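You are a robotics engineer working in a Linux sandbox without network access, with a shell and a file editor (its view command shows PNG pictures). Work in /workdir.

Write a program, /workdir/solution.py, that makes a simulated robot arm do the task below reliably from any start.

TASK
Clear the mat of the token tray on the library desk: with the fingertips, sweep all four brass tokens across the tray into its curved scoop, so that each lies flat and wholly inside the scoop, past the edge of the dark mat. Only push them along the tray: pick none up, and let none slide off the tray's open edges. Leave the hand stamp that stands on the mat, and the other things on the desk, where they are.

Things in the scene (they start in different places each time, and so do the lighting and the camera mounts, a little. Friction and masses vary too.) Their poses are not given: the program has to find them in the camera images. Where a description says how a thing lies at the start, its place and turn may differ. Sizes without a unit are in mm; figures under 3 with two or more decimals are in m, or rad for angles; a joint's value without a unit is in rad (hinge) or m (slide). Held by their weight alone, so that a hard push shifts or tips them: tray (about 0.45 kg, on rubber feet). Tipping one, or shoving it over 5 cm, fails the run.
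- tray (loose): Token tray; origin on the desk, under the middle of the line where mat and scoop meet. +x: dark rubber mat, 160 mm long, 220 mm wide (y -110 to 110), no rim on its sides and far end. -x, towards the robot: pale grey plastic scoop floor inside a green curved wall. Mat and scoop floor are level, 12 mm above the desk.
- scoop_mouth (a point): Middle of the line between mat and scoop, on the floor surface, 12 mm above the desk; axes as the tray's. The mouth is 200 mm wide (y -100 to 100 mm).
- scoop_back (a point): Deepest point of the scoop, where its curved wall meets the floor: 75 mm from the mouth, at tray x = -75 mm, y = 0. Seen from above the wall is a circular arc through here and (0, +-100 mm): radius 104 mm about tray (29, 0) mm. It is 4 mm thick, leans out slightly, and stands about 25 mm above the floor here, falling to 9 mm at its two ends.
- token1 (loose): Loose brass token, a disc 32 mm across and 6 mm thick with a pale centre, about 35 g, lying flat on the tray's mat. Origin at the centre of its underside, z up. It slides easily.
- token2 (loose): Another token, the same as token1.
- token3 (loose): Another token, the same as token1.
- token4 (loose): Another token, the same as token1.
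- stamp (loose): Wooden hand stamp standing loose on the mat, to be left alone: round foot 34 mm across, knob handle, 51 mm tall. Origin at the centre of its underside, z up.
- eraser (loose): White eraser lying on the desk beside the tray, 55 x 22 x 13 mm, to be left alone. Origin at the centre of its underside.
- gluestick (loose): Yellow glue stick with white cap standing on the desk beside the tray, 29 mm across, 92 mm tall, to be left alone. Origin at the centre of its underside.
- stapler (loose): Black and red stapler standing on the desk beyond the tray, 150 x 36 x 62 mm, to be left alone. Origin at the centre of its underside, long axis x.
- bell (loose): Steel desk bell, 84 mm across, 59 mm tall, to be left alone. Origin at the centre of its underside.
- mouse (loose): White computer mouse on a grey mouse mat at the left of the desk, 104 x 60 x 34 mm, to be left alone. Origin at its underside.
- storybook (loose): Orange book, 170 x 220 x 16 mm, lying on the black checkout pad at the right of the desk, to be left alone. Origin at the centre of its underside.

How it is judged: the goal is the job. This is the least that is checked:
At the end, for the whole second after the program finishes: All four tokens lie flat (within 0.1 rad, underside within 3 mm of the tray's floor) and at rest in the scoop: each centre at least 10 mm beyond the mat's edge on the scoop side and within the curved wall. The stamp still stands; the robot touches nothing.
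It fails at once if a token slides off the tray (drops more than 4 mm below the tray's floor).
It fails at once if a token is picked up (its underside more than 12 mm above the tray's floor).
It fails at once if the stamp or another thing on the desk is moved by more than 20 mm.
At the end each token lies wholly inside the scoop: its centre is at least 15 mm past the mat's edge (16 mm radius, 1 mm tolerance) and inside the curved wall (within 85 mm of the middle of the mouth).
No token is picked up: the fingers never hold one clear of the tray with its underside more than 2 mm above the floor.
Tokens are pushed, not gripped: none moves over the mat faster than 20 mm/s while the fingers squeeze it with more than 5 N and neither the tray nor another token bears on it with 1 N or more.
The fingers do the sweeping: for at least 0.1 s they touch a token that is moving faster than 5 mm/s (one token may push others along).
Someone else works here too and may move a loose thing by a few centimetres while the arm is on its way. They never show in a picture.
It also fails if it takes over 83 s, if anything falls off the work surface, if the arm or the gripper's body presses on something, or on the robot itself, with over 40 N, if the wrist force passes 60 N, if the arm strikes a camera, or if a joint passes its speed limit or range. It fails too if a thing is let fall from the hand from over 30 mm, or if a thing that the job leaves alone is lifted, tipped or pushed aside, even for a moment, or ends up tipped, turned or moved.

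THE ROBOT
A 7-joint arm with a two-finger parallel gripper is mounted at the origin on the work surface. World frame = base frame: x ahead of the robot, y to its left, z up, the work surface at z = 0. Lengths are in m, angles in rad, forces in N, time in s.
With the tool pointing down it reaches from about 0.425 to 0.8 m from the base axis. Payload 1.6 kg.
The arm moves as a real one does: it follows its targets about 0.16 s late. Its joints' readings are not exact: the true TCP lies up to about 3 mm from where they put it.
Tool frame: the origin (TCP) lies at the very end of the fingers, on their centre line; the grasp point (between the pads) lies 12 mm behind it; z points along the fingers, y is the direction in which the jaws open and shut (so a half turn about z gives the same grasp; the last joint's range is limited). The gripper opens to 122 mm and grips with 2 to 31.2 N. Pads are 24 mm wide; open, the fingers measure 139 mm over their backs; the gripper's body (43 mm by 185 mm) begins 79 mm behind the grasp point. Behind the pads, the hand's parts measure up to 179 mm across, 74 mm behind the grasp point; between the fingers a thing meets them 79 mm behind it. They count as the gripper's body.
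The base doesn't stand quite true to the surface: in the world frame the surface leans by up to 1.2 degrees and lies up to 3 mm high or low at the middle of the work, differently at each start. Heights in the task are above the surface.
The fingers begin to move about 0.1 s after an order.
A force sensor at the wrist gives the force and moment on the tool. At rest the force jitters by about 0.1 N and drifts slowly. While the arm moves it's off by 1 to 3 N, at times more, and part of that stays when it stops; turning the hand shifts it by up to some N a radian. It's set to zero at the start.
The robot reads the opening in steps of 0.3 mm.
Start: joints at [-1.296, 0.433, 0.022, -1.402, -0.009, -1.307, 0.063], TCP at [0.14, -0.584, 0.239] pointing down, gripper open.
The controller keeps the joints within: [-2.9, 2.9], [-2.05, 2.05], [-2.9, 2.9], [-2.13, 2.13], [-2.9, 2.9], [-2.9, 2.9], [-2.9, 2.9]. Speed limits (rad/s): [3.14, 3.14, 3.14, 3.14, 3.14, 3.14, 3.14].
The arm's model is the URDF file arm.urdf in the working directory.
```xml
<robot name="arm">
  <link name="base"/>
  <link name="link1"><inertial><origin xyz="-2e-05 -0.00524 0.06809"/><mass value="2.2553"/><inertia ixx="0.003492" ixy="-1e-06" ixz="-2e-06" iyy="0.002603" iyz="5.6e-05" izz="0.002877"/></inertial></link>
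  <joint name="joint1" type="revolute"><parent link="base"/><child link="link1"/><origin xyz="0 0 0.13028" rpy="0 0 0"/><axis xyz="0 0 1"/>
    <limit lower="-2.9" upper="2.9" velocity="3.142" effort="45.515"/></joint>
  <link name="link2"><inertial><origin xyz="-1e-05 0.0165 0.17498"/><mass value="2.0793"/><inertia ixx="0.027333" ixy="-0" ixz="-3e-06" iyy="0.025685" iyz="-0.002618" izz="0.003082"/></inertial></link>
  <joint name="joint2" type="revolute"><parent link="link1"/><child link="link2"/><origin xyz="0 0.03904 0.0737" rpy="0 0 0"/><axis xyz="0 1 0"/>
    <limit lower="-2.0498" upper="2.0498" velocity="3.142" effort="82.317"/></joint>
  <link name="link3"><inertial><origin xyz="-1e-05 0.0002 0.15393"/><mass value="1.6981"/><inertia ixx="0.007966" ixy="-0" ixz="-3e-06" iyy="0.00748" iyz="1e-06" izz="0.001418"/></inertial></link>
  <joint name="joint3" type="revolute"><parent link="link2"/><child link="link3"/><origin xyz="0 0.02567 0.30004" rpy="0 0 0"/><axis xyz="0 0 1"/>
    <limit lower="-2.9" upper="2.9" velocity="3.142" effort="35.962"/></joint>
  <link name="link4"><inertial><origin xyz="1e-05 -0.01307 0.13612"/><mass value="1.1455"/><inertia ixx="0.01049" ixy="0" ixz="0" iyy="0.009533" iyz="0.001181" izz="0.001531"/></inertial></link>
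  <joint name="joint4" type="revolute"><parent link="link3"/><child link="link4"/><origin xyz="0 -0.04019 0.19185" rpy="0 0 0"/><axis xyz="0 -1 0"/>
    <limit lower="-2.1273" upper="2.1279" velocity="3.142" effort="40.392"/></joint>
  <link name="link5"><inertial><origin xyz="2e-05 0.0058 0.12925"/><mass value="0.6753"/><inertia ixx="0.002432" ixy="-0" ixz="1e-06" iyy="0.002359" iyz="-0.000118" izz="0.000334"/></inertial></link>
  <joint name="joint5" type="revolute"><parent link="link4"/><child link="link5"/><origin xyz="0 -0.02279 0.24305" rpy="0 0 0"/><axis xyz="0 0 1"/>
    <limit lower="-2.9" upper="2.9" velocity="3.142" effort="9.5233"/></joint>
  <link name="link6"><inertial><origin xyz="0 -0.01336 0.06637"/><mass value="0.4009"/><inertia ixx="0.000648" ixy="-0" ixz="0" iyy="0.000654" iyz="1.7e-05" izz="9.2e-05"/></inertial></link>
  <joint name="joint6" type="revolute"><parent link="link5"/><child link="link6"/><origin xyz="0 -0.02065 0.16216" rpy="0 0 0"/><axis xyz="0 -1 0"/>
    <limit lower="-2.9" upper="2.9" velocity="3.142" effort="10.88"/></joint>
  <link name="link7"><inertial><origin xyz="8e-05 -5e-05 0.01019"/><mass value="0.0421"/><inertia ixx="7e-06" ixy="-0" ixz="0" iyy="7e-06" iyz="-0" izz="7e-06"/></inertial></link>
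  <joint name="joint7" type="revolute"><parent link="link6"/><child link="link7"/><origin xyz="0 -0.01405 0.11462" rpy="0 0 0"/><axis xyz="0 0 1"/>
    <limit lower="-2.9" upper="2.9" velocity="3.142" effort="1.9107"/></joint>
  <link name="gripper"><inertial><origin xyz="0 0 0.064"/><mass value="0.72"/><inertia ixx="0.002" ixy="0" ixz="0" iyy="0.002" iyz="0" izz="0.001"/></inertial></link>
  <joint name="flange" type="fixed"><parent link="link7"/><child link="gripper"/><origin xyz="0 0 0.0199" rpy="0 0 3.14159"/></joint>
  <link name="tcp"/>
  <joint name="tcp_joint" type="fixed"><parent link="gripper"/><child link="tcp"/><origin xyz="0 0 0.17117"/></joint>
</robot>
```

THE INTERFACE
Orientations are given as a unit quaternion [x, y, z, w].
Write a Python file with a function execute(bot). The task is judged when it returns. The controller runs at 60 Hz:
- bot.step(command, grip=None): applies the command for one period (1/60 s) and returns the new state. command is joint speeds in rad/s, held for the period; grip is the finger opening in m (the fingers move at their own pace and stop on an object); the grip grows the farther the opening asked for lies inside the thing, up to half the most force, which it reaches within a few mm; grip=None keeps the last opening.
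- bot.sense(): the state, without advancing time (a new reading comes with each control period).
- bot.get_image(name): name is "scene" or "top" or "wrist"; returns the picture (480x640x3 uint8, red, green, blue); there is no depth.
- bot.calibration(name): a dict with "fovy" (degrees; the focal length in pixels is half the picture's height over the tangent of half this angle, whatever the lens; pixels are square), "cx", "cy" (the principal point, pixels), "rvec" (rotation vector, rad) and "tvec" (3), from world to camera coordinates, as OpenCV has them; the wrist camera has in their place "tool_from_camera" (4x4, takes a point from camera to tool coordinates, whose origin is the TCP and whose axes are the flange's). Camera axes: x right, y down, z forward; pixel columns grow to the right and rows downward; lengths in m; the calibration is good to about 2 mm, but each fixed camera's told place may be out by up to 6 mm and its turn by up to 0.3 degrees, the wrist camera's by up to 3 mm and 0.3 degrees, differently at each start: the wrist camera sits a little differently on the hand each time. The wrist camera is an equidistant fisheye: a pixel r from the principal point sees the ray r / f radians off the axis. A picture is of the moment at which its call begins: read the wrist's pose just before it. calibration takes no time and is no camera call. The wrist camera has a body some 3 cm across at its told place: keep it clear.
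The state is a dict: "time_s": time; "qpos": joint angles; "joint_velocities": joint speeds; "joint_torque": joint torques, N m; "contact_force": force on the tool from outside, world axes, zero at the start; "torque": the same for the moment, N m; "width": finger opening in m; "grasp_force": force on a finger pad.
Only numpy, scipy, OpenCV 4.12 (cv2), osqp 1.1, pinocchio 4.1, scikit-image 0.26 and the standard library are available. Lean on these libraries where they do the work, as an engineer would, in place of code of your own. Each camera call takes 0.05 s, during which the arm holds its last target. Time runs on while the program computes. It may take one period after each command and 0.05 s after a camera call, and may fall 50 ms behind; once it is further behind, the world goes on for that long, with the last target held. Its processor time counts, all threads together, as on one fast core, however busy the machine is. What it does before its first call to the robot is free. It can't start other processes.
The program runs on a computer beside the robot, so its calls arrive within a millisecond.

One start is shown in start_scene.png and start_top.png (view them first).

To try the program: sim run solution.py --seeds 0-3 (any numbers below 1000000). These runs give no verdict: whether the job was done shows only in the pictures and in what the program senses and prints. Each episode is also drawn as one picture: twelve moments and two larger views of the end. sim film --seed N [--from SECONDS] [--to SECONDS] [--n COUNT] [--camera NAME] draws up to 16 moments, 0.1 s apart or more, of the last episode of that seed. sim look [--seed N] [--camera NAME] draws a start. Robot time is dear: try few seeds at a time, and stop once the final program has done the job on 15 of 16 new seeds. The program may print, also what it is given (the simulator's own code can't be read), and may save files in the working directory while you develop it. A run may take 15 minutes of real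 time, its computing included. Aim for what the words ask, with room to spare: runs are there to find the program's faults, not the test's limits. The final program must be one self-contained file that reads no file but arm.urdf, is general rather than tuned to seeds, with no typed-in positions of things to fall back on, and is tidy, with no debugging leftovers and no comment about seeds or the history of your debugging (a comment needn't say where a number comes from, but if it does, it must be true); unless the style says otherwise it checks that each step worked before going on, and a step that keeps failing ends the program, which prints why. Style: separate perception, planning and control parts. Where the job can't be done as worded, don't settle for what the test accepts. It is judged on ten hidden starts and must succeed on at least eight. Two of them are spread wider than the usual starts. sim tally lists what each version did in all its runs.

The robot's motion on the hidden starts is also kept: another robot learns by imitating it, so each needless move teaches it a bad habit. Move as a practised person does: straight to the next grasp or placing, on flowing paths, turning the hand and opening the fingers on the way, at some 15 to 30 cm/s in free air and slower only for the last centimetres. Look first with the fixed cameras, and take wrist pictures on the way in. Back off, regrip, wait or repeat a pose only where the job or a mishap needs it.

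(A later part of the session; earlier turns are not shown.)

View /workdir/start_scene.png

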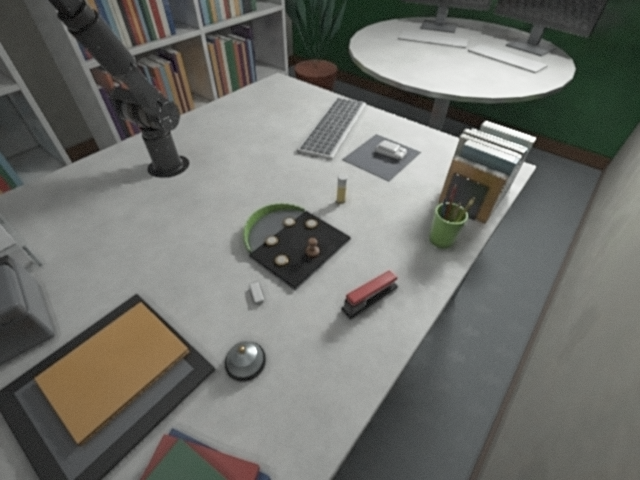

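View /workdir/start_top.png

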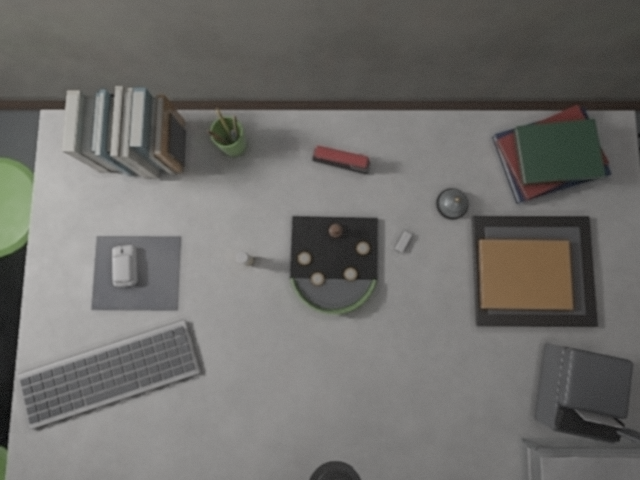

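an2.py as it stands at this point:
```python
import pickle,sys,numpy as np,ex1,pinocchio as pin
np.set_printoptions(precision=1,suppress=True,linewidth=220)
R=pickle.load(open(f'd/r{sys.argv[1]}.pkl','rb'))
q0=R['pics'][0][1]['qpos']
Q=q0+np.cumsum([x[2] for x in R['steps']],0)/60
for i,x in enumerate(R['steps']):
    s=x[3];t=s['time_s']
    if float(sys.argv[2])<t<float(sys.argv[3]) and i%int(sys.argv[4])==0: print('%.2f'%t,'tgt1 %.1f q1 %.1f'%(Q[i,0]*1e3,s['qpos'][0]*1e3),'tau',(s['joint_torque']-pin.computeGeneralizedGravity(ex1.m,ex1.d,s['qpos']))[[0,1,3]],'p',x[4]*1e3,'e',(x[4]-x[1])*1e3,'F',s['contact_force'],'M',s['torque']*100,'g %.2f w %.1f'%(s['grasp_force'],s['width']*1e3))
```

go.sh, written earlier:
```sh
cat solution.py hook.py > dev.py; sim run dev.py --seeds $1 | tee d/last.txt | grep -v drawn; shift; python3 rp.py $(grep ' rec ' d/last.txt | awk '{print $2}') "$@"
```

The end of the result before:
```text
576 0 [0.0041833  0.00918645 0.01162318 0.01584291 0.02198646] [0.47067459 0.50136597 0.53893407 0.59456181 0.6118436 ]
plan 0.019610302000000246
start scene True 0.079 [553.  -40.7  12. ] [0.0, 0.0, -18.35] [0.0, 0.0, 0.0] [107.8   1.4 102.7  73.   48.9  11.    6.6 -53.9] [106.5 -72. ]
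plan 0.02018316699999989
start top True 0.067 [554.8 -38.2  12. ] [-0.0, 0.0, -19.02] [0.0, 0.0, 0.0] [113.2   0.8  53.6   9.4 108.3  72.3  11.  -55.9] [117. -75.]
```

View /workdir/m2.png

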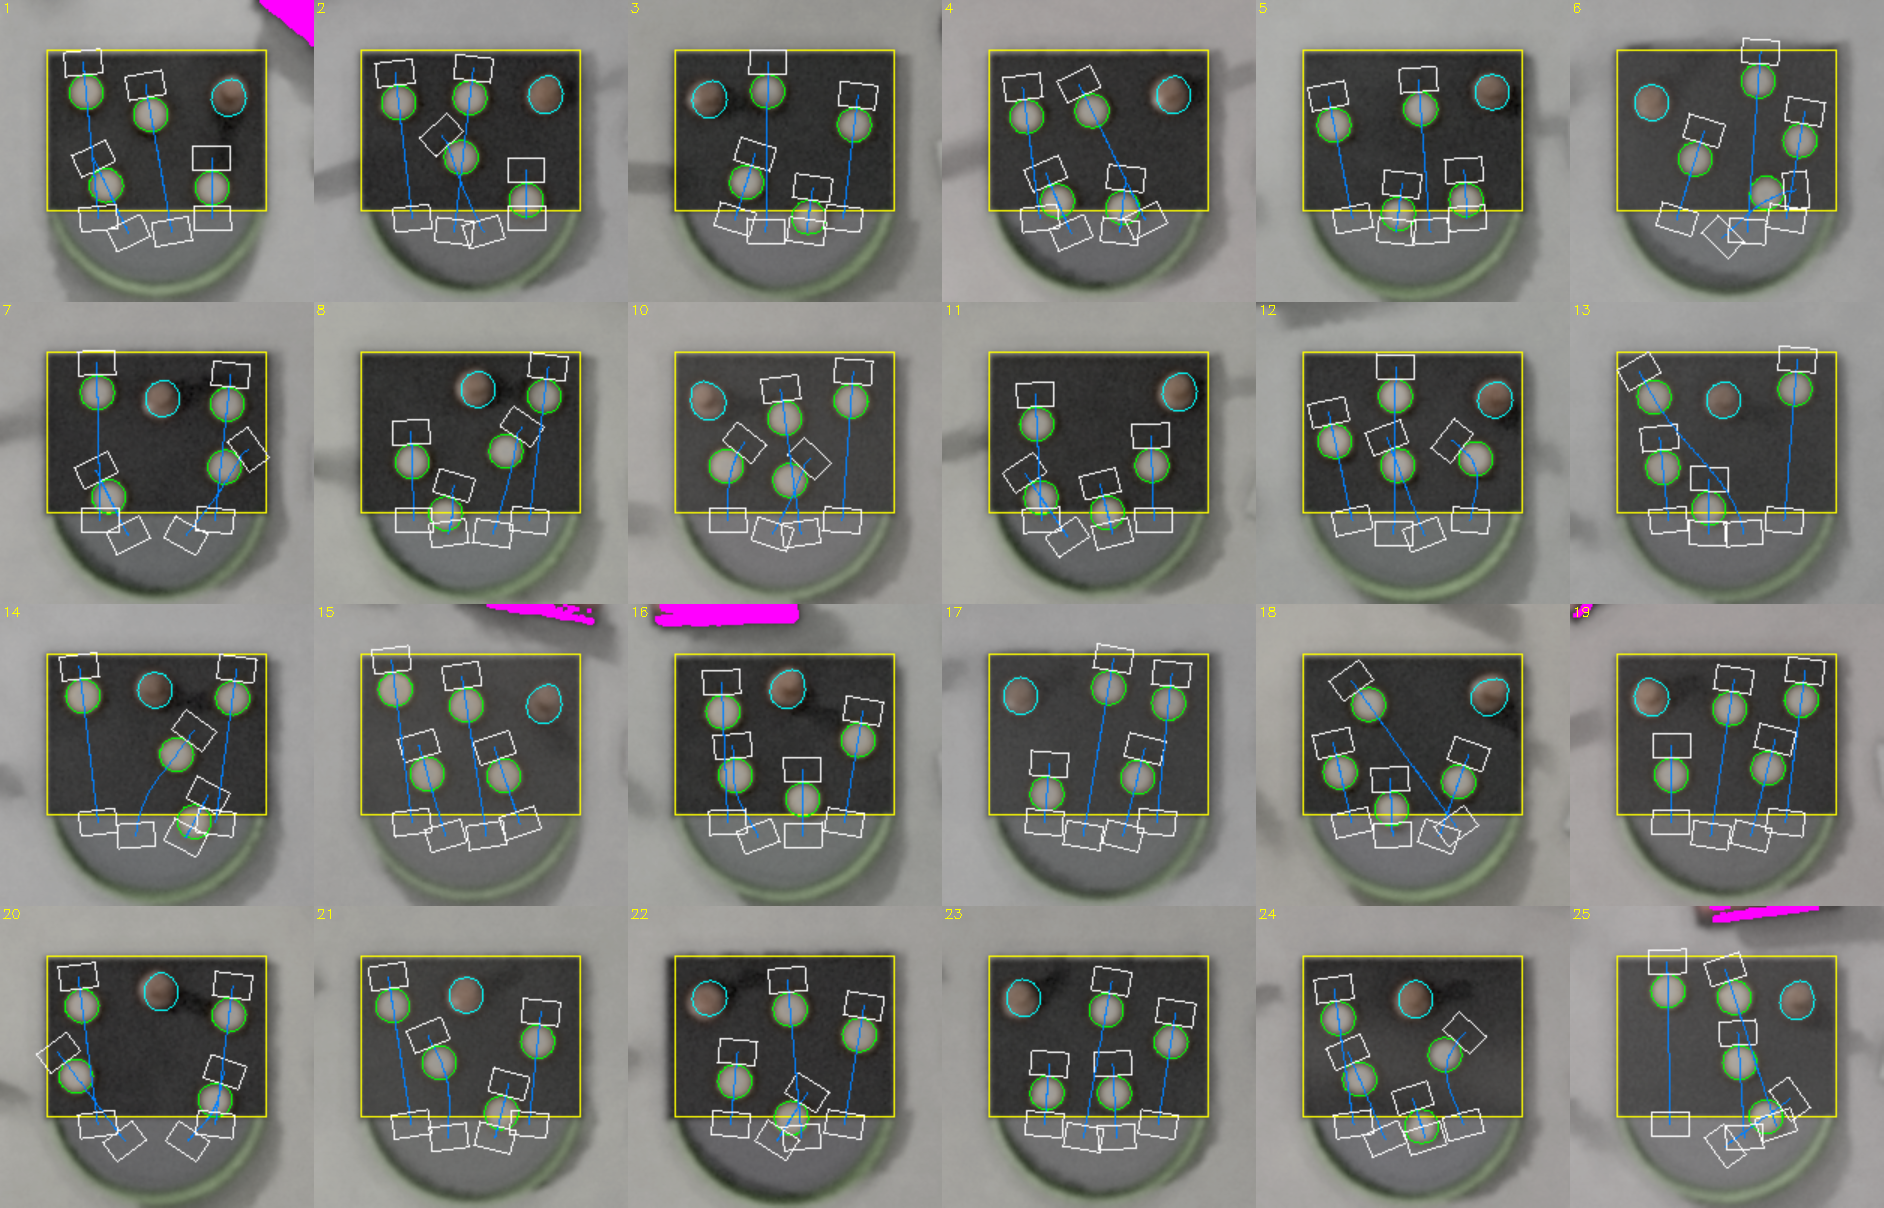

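```bash
cd /workdir; bash go.sh 10; bash go.sh 12; bash go.sh 25 -v -p
```

```bash
cd /workdir; cat > iA.py <<'E'
# belief is wrong until the last approach picture, as if tray, stamp and token had just been moved
_look=Sweeper.look; _n=[0]
def look(s):
    _n[0]+=1; r=_look(s)
    if _n[0]==1: s.scene.tray.pose=s.scene.tray.pose@planar_frame(.025,-.025,0,.12); s.scene.stamp=s.scene.stamp+(0,.03)
    if _n[0]==2:
        k=norm(s.scene.tokens-(0,-.1)).argmin(); s.scene.tokens[k]+=(.02,-.025)
    return r
Sweeper.look=look
E
cat > iB.py <<'E'
# second push passes over its token; later a landing comes down on a token
_push=Sweeper.push; _n=[0]
def push(s,st):
    _n[0]+=1
    if _n[0]==2: st.poses[:,2]+=.008
    return _push(s,st)
Sweeper.push=push
_land=Sweeper.landing
def landing(s,st):
    p=_land(s,st)
    if _n[0]==3 and s.setbacks<=1 and not getattr(s,'did',0) and s.floor_point is not None: p[:2]-=.018*unit(p[3])
    return p
Sweeper.landing=landing
_rec=Sweeper.recover
def rec(s,r):
    if _n[0]>=3: s.did=1
    _rec(s,r)
Sweeper.recover=rec
E
echo "Arm.LEAST_SPAN=0.51" > iC.py
for x in "A 14" "B 16" "C 5"; do set -- $x; cat solution.py i$1.py hook.py > inj.py; sim run inj.py --seeds $2 | tee d/last.txt; python3 rp.py $(grep ' rec ' d/last.txt | awk '{print $2}') -v -p | grep -v wrist; cp m.png i$1.png; cp m2.png i$1b.png; done
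```

```text
seed 10: ran (16.72 s, 0.33 s of it while the program computed)
  peaks (forces smoothed over 0.04 s; joint_speed as a share of its limit): {'wrist_N': 1.89, 'joint_speed': 0.38}
  printed:
    All four tokens are in the scoop.
    rec 05923
1 run
== 05923
 3.10 wrist True False hand [ -74.  -159.1  179.5] tray [545.6 141.   13.8] [0.32, 0.04, 10.48] tok [ 47.3  58.   33.2  -7.4  96.   -2.  112.1 -68.9] st [112.4  76.3] mv [2.2 0.2 7.3]
stalls [(0.02, 0.35)] t0 0.02 floor 1.7 final [-29.4  58.1 -42.   23.2 -44.3 -17.6 -30.9 -54.8]
plans [(1, 2, 3), (1, 2, 3), (1, 2, 3), (1, 2, 3), (0, 3, 8), (0, 3, 8), (0, 3, 8), (2, 1, 0), (2, 1, 0), (2, 1, 0), (3, 0, 0), (3, 0, 0), (3, 0, 0)]
  push 4.92-6.13 z 2.0..3.1 Fptp [1.6 1.8 1.3] grasp 0.3 lat 4.0
  push 7.13-8.28 z 1.9..2.8 Fptp [1.7 2.3 1.5] grasp 0.1 lat 2.1
  push 9.43-11.22 z 2.0..3.5 Fptp [1.7 1.8 2.1] grasp 0.3 lat 6.6
  push 12.45-14.27 z 1.8..3.4 Fptp [2.1 2.  1.3] grasp 0.3 lat 6.3
seed 12: ran (16.42 s, 0.14 s of it while the program computed)
  peaks (forces smoothed over 0.04 s; joint_speed as a share of its limit): {'wrist_N': 5.3, 'joint_speed': 0.49}
  printed:
    All four tokens are in the scoop.
    rec 69000
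1 run
== 69000
stalls [(0.02, 0.15)] t0 0.02 floor -1.4 final [-26.   56.3 -41.4 -17.8 -38.3  18.9 -27.7 -54.8]
plans [(3, 0, 24), (3, 0, 24), (3, 0, 24), (3, 0, 24), (2, 2, 0), (2, 2, 0), (2, 2, 0), (0, 3, 0), (0, 3, 0), (0, 3, 0), (1, 1, 0), (1, 1, 0), (1, 1, 0)]
  push 4.43-5.83 z 2.3..3.3 Fptp [2.3 2.5 1.6] grasp 0.2 lat 2.0
  push 6.88-8.18 z 2.2..3.8 Fptp [1.7 1.3 2.5] grasp 1.3 lat 6.6
  push 9.32-10.75 z 2.0..4.1 Fptp [2.8 1.3 5.6] grasp 2.5 lat 2.3
  push 11.93-13.97 z 1.8..3.9 Fptp [3.3 1.5 6.5] grasp 2.8 lat 2.3
seed 25: ran (17.46 s, 0.31 s of it while the program computed)
  peaks (forces smoothed over 0.04 s; joint_speed as a share of its limit): {'wrist_N': 3.77, 'joint_speed': 0.54}
  printed:
    All four tokens are in the scoop.
    rec 29909
1 run
== 29909
 0.02 top True True hand [-357.4 -623.   217.2] tray [558.9   1.9  12. ] [-0.0, 0.0, -5.87] tok [125.7  58.5  55.1 -13.5 119.3  -8.    1.4 -39.8] st [115.5 -70.5] mv None
 2.50 wrist True False hand [ -79.8 -203.2  178.1] tray [570.4   5.8  14.7] [-0.41, 0.27, -6.37] tok [125.7  58.5  54.2 -14.6 120.1  -8.9  -0.9 -41.6] st [113.9 -72.1] mv [ 2.9  2.2 12.4]
 2.90 wrist True True hand [ -17.5 -113.3  152.2] tray [568.9   5.9  14.2] [-0.41, 0.32, -6.32] tok [125.9  58.5  54.2 -14.8 119.4  -9.9  -0.8 -41.5] st [113.9 -72.1] mv [1.2 0.  1.6]
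 3.22 wrist True True hand [ 20.7 -59.2  97.5] tray [567.8   5.6  14. ] [-0.29, 0.39, -6.33] tok [125.6  58.3  54.1 -14.6 119.3  -9.7  -0.8 -41.2] st [113.9 -72. ] mv [0.4 0.1 1.1]
 5.66 wrist True False hand [-20.5 -25.1   6.7] tray [566.9   5.2  14.1] [-0.29, 0.4, -6.37] tok [125.6  58.3  54.2 -14.6 119.3  -9.8 -41.8 -15.3] st [113.9 -72. ] mv [3.7 0.  1. ]
 6.11 wrist True True hand [ 13.6 -17.3  28.3] tray [566.4   5.5  14.1] [-0.29, 0.43, -6.32] tok [125.3  57.7  54.1 -14.9 119.3  -9.8 -41.6 -14.9] st [113.9 -73.6] mv [0.7 1.6 0.5]
 8.32 wrist True True hand [ -8.  -46.9   6.9] tray [566.    4.6  14.3] [-0.27, 0.5, -6.38] tok [125.3  57.7 -29.9 -58.6 119.2  -9.9 -41.8 -15.1] st [115.6 -73.9] mv [2.7 1.7 1. ]
 8.93 wrist True True hand [ 39.9 -36.8  85.7] tray [566.2   5.5  14.1] [-0.24, 0.52, -6.35] tok [125.4  57.9 -29.7 -58.3 119.3  -9.8 -41.5 -15.3] st [113.9 -73.6] mv [0.4 1.8 1. ]
12.04 wrist True True hand [-18.6  25.8   6.9] tray [565.5   5.   14.1] [-0.24, 0.55, -6.37] tok [125.4  57.9 -30.2 -57.8 -42.3  20.6 -41.5 -15.3] st [113.9 -73.6] mv [1.6 0.  0.9]
12.44 wrist True True hand [34.7 36.4 27.7] tray [565.3   5.5  14. ] [-0.24, 0.59, -6.36] tok [125.3  57.8 -30.2 -57.8 -42.3  20.6 -41.5 -15.3] st [113.7 -75.1] mv [0.1 1.5 0.5]
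15.86 wrist True True hand [-29.7  56.   92.8] tray [565.5   5.7  14.1] [-0.24, 0.62, -6.33] tok [-30.5  57.4 -30.3 -58.  -42.6  20.4 -42.1 -15. ] st [115.2 -73.5] mv [2.1 2.2 0.3]
stalls [(0.02, 0.27), (3.22, 0.12)] t0 0.02 floor 0.3 final [-30.5  57.4 -30.3 -58.  -42.6  20.4 -42.1 -15. ]
plans [(3, 1, 0), (3, 1, 0), (3, 1, 0), (3, 1, 0), (1, 0, 4), (1, 0, 4), (1, 0, 4), (2, 2, 2), (2, 2, 2), (2, 2, 2), (0, 3, 0), (0, 3, 0), (0, 3, 0)]
  push 4.53-5.42 z 2.2..3.2 Fptp [1.7 1.4 1.5] grasp 0.1 lat 2.3
  push 6.78-8.09 z 1.8..3.4 Fptp [2.  2.3 2. ] grasp 0.2 lat 4.6
  push 9.72-11.81 z 2.3..3.5 Fptp [2.1 1.5 1.8] grasp 0.1 lat 1.6
  push 13.06-15.01 z 1.6..3.5 Fptp [1.5 1.5 1.7] grasp 0.3 lat 2.3
```

```text
seed 14: ran (19.89 s, 0.26 s of it while the program computed)
  peaks (forces smoothed over 0.04 s; joint_speed as a share of its limit): {'wrist_N': 2.33, 'joint_speed': 0.29}
  printed:
    Looking again: a token, the stamp or the tray is not where it was expected.
    All four tokens are in the scoop.
    rec 02026
seed 14 drawn, picture: /workdir/pics/film_16_14.png
1 run
== 02026
 0.02 top True True hand [-185.8 -715.8  223.1] tray [485.3  76.7  12. ] [0.0, 0.0, -12.84] tok [118.2  73.7  60.9 -18.9 116.7 -74.2  -5.4 -36.5] st [124.5   3. ] mv None
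stalls [(0.02, 0.22), (3.0, 0.12)] t0 0.02 floor -0.6 final [-28.5  55.6 -41.4  20.1 -29.4 -56.6 -43.2 -19. ]
plans [(1, 2, 5), (1, 2, 5), (1, 2, 5), (1, 2, 5), (3, 1, 0), (3, 1, 0), (3, 1, 0), (2, 0, 0), (2, 0, 0), (0, 3, 0), (0, 3, 0), (0, 3, 0), (2, 0, 0), (2, 0, 0), (2, 0, 0)]
  push 4.80-6.35 z 2.1..3.2 Fptp [2.2 1.6 1.5] grasp 0.1 lat 1.9
  push 7.27-8.07 z 2.1..3.1 Fptp [1.6 3.5 1. ] grasp 0.2 lat 9.4
  push 12.03-13.92 z 2.4..3.3 Fptp [1.5 1.7 1.6] grasp 0.1 lat 4.0
  push 15.55-17.43 z 2.5..3.2 Fptp [1.3 1.7 1.5] grasp 0.2 lat 1.8
seed 16: ran (23.57 s, 0.25 s of it while the program computed)
  peaks (forces smoothed over 0.04 s; joint_speed as a share of its limit): {'wrist_N': 8.88, 'joint_speed': 0.46}
  printed:
    Looking again: a push was blocked.
    All four tokens are in the scoop.
    rec 28412
seed 16 drawn, picture: /workdir/pics/film_17_16.png
1 run
== 28412
 0.02 top True True hand [-370.  -529.5  226. ] tray [ 574.2 -104.9   12. ] [-0.0, 0.0, -7.15] tok [102.8  61.2  39.3  48.1  74.7 -73.4  15.6 -18.9] st [124.5  -4.5] mv None
stalls [(0.02, 0.23)] t0 0.02 floor -1.5 final [-30.1  56.7 -43.7  18.  -31.7 -55.9 -43.  -19. ]
plans [(3, 1, 0), (3, 1, 0), (3, 1, 0), (3, 1, 0), (1, 2, 14), (1, 2, 14), (1, 2, 14), (0, 3, 0), (1, 2, 14), (1, 2, 14), (0, 3, 0), (0, 3, 0), (0, 3, 0), (0, 3, 0), (0, 3, 0), (0, 3, 0), (2, 0, 0), (2, 0, 0), (2, 0, 0)]
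  push 4.48-5.48 z 1.9..3.6 Fptp [1.6 1.2 1.7] grasp 0.1 lat 1.3
  push 6.67-8.02 z 6.9..11.7 Fptp [2.4 4.3 1.7] grasp 0.0 lat 7.4
  push 10.47-11.75 z 1.4..3.3 Fptp [2.1 3.2 2.3] grasp 0.2 lat 6.2
  push 16.60-18.37 z 1.2..3.6 Fptp [1.7 1.4 1.3] grasp 0.2 lat 1.4
  push 19.63-21.08 z 2.2..3.5 Fptp [2.1 1.5 1.3] grasp 0.3 lat 3.5
seed 5: ran (15.28 s, 0.32 s of it while the program computed)
  peaks (forces smoothed over 0.04 s; joint_speed as a share of its limit): {'wrist_N': 2.4, 'joint_speed': 0.24}
  printed:
    All four tokens are in the scoop.
    rec 69764
seed 5 drawn, picture: /workdir/pics/film_18_5.png
1 run
== 69764
 0.02 top True True hand [-185.  -736.8  223.1] tray [481.3 101.6  12. ] [0.0, 0.0, -12.21] tok [101.9  -7.3  86.   78.5  12.2 -52.2  -1.5  14.9] st [118.5 -78. ] mv None
stalls [(0.02, 0.28), (3.34, 0.12)] t0 0.02 floor 1.8 final [-36.8 -19.9 -24.8  54.7 -23.1 -56.7 -36.8  17.3]
plans [(2, 0, 0), (2, 0, 0), (2, 0, 0), (2, 0, 0), (3, 2, 0), (3, 2, 0), (3, 2, 0), (1, 3, 0), (1, 3, 0), (1, 3, 0), (0, 1, 0), (0, 1, 0), (0, 1, 0)]
  push 4.48-5.32 z 2.1..3.5 Fptp [1.5 1.5 1.4] grasp 0.1 lat 1.7
  push 6.27-7.07 z 2.3..3.5 Fptp [1.3 1.5 1.5] grasp 0.2 lat 2.3
  push 8.23-9.80 z 2.0..3.5 Fptp [1.9 1.3 2. ] grasp 0.5 lat 2.3
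  push 10.98-12.83 z 2.0..3.4 Fptp [2.1 2.  2.2] grasp 0.5 lat 7.9
```

```bash
cd /workdir; python3 - <<'E'
import pickle,numpy as np
np.set_printoptions(precision=0,suppress=True,linewidth=200)
for p in pickle.load(open('d/r02026.pkl','rb'))['pics'][1:]: print('%.2f'%p[1]['time_s'],p[4],p[6].ravel()*1e3,p[7]*1e3)
E
python3 rp.py 69000 -v -p | cut -c1-120; cp m2.png m3.png; python3 rp.py 29909 02026 -v >/dev/null; python3 an2.py 69000 11.9 14 3 | cut -c1-6,48-200
```

View /workdir/m.png

View /workdir/m3.png

```text
2.60 True [118.  74.  61. -20. 117. -75.  -7. -38.] [124.  34.]
3.00 True [117.  73.  60. -20. 116. -75.  13. -63.] [123.   4.]
3.42 True [117.  72.  60. -22. 116. -76.  13. -63.] [123.   4.]
6.58 True [118.  72. -41.  20. 116. -76.  -7. -38.] [123.   4.]
6.75 True [118.  72. -41.  20. 116. -76.  -7. -38.] [123.   4.]
8.30 True [118.  72. -41.  20. 116. -76. -43. -19.] [126.   3.]
8.70 True [118.  72. -41.  20. 117. -76. -42. -19.] [124.   3.]
10.62 True [118.  72. -41.  20. 117. -76. -43. -19.] [125.   1.]
10.90 True [118.  72. -42.  20. 117. -76. -43. -19.] [125.   1.]
11.37 True [117.  72. -41.  19. 116. -76. -43. -19.] [123.   1.]
14.15 True [-28.  55. -41.  19. 117. -76. -43. -19.] [125.  -0.]
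14.75 True [-28.  55. -41.  19. 117. -76. -43. -19.] [125.   1.]
18.28 True [-28.  56. -41.  20. -29. -57. -43. -19.] [124.   3.]
== 69000
 0.02 top True True hand [-322.3 -594.   223.2] tray [513.3 -14.1  12. ] [0.0, 0.0, -4.61] tok [ 71.5  77.1 116.3  17.3 
 2.37 wrist True True hand [ -26.9 -177.7  185.3] tray [518.3 -14.1  12.2] [-0.09, -0.82, -4.99] tok [ 72.4  77.7 116.8 
 2.77 wrist True True hand [ 35.7 -90.4 152.5] tray [517.2 -15.2  14.7] [0.03, -0.77, -5.01] tok [ 71.7  77.5 116.   17.
 3.07 wrist True True hand [ 69.8 -44.7  97.1] tray [516.5 -14.8  14.6] [-0.15, -0.8, -5.0] tok [ 71.7  77.3 116.   17.1
 6.07 wrist True True hand [ -5.6 -55.7   5.5] tray [516.4 -17.4  14.6] [-0.15, -0.93, -5.04] tok [ 71.7  77.3 116.   17
 6.37 wrist True True hand [ 16.3 -41.3  25. ] tray [516.3 -16.9  14.6] [-0.19, -0.94, -5.03] tok [ 71.6  77.2 116.1  17
 8.42 wrist True True hand [-18.9  18.3   4.4] tray [515.7 -17.1  14.5] [-0.19, -0.95, -5.07] tok [ 71.4  77.2 116.1  17
 8.75 wrist True True hand [12.9 32.8 24.7] tray [515.6 -16.5  14.4] [-0.2, -0.94, -5.05] tok [ 71.5  77.2 116.1  17.1 -
10.98 wrist True True hand [-7.6 60.5  3.8] tray [515.3 -16.3  14.4] [-0.24, -0.92, -5.06] tok [-25.3  55.9 116.   17.  
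11.35 wrist True True hand [35.1 57.  25.1] tray [515.3 -15.8  14.3] [-0.29, -0.92, -5.04] tok [-25.3  55.9 116.1  16.8 
14.82 wrist True True hand [-44.3 -18.2  91. ] tray [516.3 -17.2  14.7] [-0.32, -0.86, -5.02] tok [-26.   56.3 -41.4 -17
stalls [(0.02, 0.15)] t0 0.02 floor -1.4 final [-26.   56.3 -41.4 -17.8 -38.3  18.9 -27.7 -54.8]
plans [(3, 0, 24), (3, 0, 24), (3, 0, 24), (3, 0, 24), (2, 2, 0), (2, 2, 0), (2, 2, 0), (0, 3, 0), (0, 3, 0), (0, 3, 0),
  push 4.43-5.83 z 2.3..3.3 Fptp [2.3 2.5 1.6] grasp 0.2 lat 2.0
  push 6.88-8.18 z 2.2..3.8 Fptp [1.7 1.3 2.5] grasp 1.3 lat 6.6
  push 9.32-10.75 z 2.0..4.1 Fptp [2.8 1.3 5.6] grasp 2.5 lat 2.3
  push 11.93-13.97 z 1.8..3.9 Fptp [3.3 1.5 6.5] grasp 2.8 lat 2.3
11.95 [657.8  -3.6  23. ] e [-1.   0.5 -1.9] F [ 1.2 -0.8 -0.3] M [ 4.6  2.8 -4.9] g 0.00 w 21.9
12.00 [658.9  -4.1  20.6] e [-0.9  0.5 -1.8] F [ 1.8 -1.4 -0.3] M [ 4.5  3.6 -6.4] g 0.00 w 21.9
12.05 [659.7  -4.6  19.5] e [-0.6  0.4 -1.3] F [ 1.7 -1.3 -0.2] M [ 4.   0.  -5.6] g 0.00 w 21.9
12.10 [659.8  -4.8  19. ] e [-0.4  0.3 -0.7] F [ 1.1 -1.4 -0.3] M [ 3.9  6.  -5.2] g 0.00 w 21.9
12.15 [660.7  -5.1  19.2] e [0.9 0.3 0.3] F [ 2.  -1.2  0.5] M [ 5.1 -0.2 -5.6] g 0.00 w 21.9
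12.20 [660.2  -5.3  18.9] e [1.1 0.2 0.4] F [ 1.8 -1.   0. ] M [ 5.7 -0.4 -4.6] g 0.00 w 21.9
12.25 [658.3  -5.6  18.1] e [ 0.2  0.1 -0.2] F [ 0.9 -1.2  0.1] M [ 4.1  4.4 -4.9] g 0.00 w 21.9
12.30 [656.5  -5.8  17.4] e [-0.1  0.1 -0.7] F [ 1.9 -0.7  0. ] M [ 4.4  0.9 -5.2] g 0.00 w 21.9
12.35 [654.2  -6.1  17. ] e [-0.   0.1 -1. ] F [ 2.1 -0.8 -0.3] M [ 8.  -5.5 -5.7] g 0.20 w 21.9
12.40 [651.1  -6.5  17.2] e [ 0.   0.2 -0.7] F [ 1.7 -0.7 -0.1] M [ 6.8 -5.8 -4.6] g 0.16 w 21.9
12.45 [647.1  -7.1  17.4] e [-0.3  0.1 -0.4] F [ 1.6 -0.7 -0.3] M [ 5.8  0.2 -5.4] g 0.10 w 21.9
12.50 [642.8  -7.9  17.7] e [-0.3 -0.1 -0.1] F [ 1.8 -0.7  0. ] M [ 3.6  0.9 -6. ] g 0.11 w 21.9
12.55 [638.4  -8.6  18. ] e [-0.2 -0.2  0.2] F [ 1.4 -0.6 -0.1] M [ 4.4 -1.6 -4.4] g 0.09 w 21.9
12.60 [634.   -9.2  18.2] e [ 0.  -0.2  0.5] F [ 1.2 -0.4  0.7] M [ 4.1 -1.4 -4.6] g 0.21 w 21.9
12.65 [629.6  -9.9  18.4] e [ 0.4 -0.1  0.8] F [ 1.8 -0.8  0.8] M [ 5.8 -5.9 -4.9] g 0.32 w 21.9
12.70 [625.1 -10.5  18.7] e [ 0.8 -0.1  1.1] F [ 1.8 -0.4  0.2] M [ 5.7 -7.4 -3.6] g 0.24 w 21.9
12.75 [620.1 -11.2  18.5] e [ 0.7 -0.2  1. ] F [ 1.7 -0.7  1. ] M [ 5.5 -8.2 -4.3] g 0.41 w 21.9
12.80 [615.5 -11.9  18.5] e [ 1.  -0.2  1. ] F [ 1.9 -0.9  1.2] M [  5.7 -10.9  -4.7] g 0.43 w 21.9
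12.85 [610.4 -12.6  18.3] e [ 0.8 -0.2  0.9] F [ 1.7 -1.1  1.6] M [  5.8 -11.2  -5.5] g 0.61 w 21.9
12.90 [605.7 -13.2  18.3] e [ 1.  -0.2  1. ] F [ 2.4 -0.5  1.6] M [  6.4 -12.5  -4.5] g 0.49 w 21.9
12.95 [600.6 -13.9  18.2] e [ 0.9 -0.2  0.9] F [ 2.1 -0.9  0.7] M [  6.3 -12.3  -5.4] g 0.64 w 21.9
13.00 [595.7 -14.6  18.2] e [ 1.  -0.2  0.9] F [ 2.6 -0.8  0.9] M [  6.8 -13.3  -4.8] g 0.57 w 21.9
13.05 [590.7 -15.3  18.1] e [ 0.9 -0.2  0.9] F [ 2.8 -0.9  1.5] M [  7.  -17.5  -4.4] g 0.80 w 21.9
13.10 [585.8 -16.   18. ] e [ 1.  -0.2  0.9] F [ 2.5 -0.4  2.1] M [  7.6 -19.4  -3.8] g 0.84 w 21.9
13.15 [580.8 -16.7  17.9] e [ 1.  -0.3  0.8] F [ 2.8 -0.7  1.6] M [  7.9 -20.9  -5.2] g 0.99 w 21.9
13.20 575.9 -17.3  17.8] e [ 1.  -0.3  0.8] F [ 3.1 -1.   2.3] M [  8.7 -23.   -5.7] g 1.09 w 21.9
13.25 70.9 -18.   17.7] e [ 1.  -0.3  0.8] F [ 3.5 -1.2  2.6] M [  9.  -26.9  -4.8] g 1.20 w 21.9
13.30 66.  -18.7  17.6] e [ 1.  -0.3  0.7] F [ 3.  -0.4  2.1] M [  8.2 -29.2  -3.5] g 1.32 w 21.9
13.35 61.  -19.4  17.5] e [ 1.  -0.3  0.7] F [ 3.7 -0.4  2.5] M [ 10.4 -30.2  -4.3] g 1.42 w 21.9
13.40 56.  -20.1  17.5] e [ 0.9 -0.3  0.7] F [ 3.3 -0.3  2.8] M [  9.  -33.1  -4.8] g 1.53 w 21.9
13.45 51.1 -20.7  17.4] e [ 0.9 -0.3  0.7] F [ 3.4 -0.6  2.9] M [  9.4 -35.   -4.5] g 1.60 w 21.9
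13.50 46.1 -21.3  17.3] e [ 0.9 -0.2  0.7] F [ 3.4 -1.2  3.3] M [ 10.5 -37.6  -4.4] g 1.72 w 21.9
13.55 41.1 -22.   17.2] e [ 0.9 -0.2  0.6] F [ 3.5 -0.9  3.6] M [  9.7 -39.   -3.8] g 1.84 w 21.9
13.60 36.  -22.6  17.1] e [ 0.7 -0.2  0.6] F [ 4.2 -0.7  3.4] M [ 11.  -35.6  -6. ] g 1.98 w 21.9
13.65 530.8 -23.3  17. ] e [ 0.5 -0.2  0.5] F [ 3.  -0.8  3.9] M [  9.8 -34.1  -4.3] g 2.16 w 21.9
13.70 [525.5 -24.1  16.8] e [ 0.1 -0.3  0.5] F [ 2.3 -1.2  4.8] M [  8.1 -27.6  -3.7] g 2.38 w 21.9
13.75 [520.  -24.8  16.7] e [-0.4 -0.3  0.4] F [ 3.1 -1.   5.4] M [  7.7 -15.   -5.6] g 2.58 w 21.9
13.80 [514.8 -25.5  16.5] e [-0.6 -0.4  0.2] F [ 2.2 -1.   5.7] M [  8.8 -13.5  -6. ] g 2.79 w 21.9
13.85 [510.1 -26.1  16.4] e [-0.4 -0.3  0.3] F [ 2.6 -1.   5.7] M [  8.7 -15.5  -5.3] g 2.67 w 21.9
13.90 [505.3 -26.8  16.4] e [-0.6 -0.4  0.3] F [ 2.2 -0.8  5.6] M [  8.9 -13.1  -5.3] g 2.64 w 21.9
13.95 [501.2 -27.4  16.3] e [-0.8 -0.4  0.3] F [ 2.3 -0.9  5.5] M [  9.4 -11.8  -5.3] g 2.64 w 21.9
```

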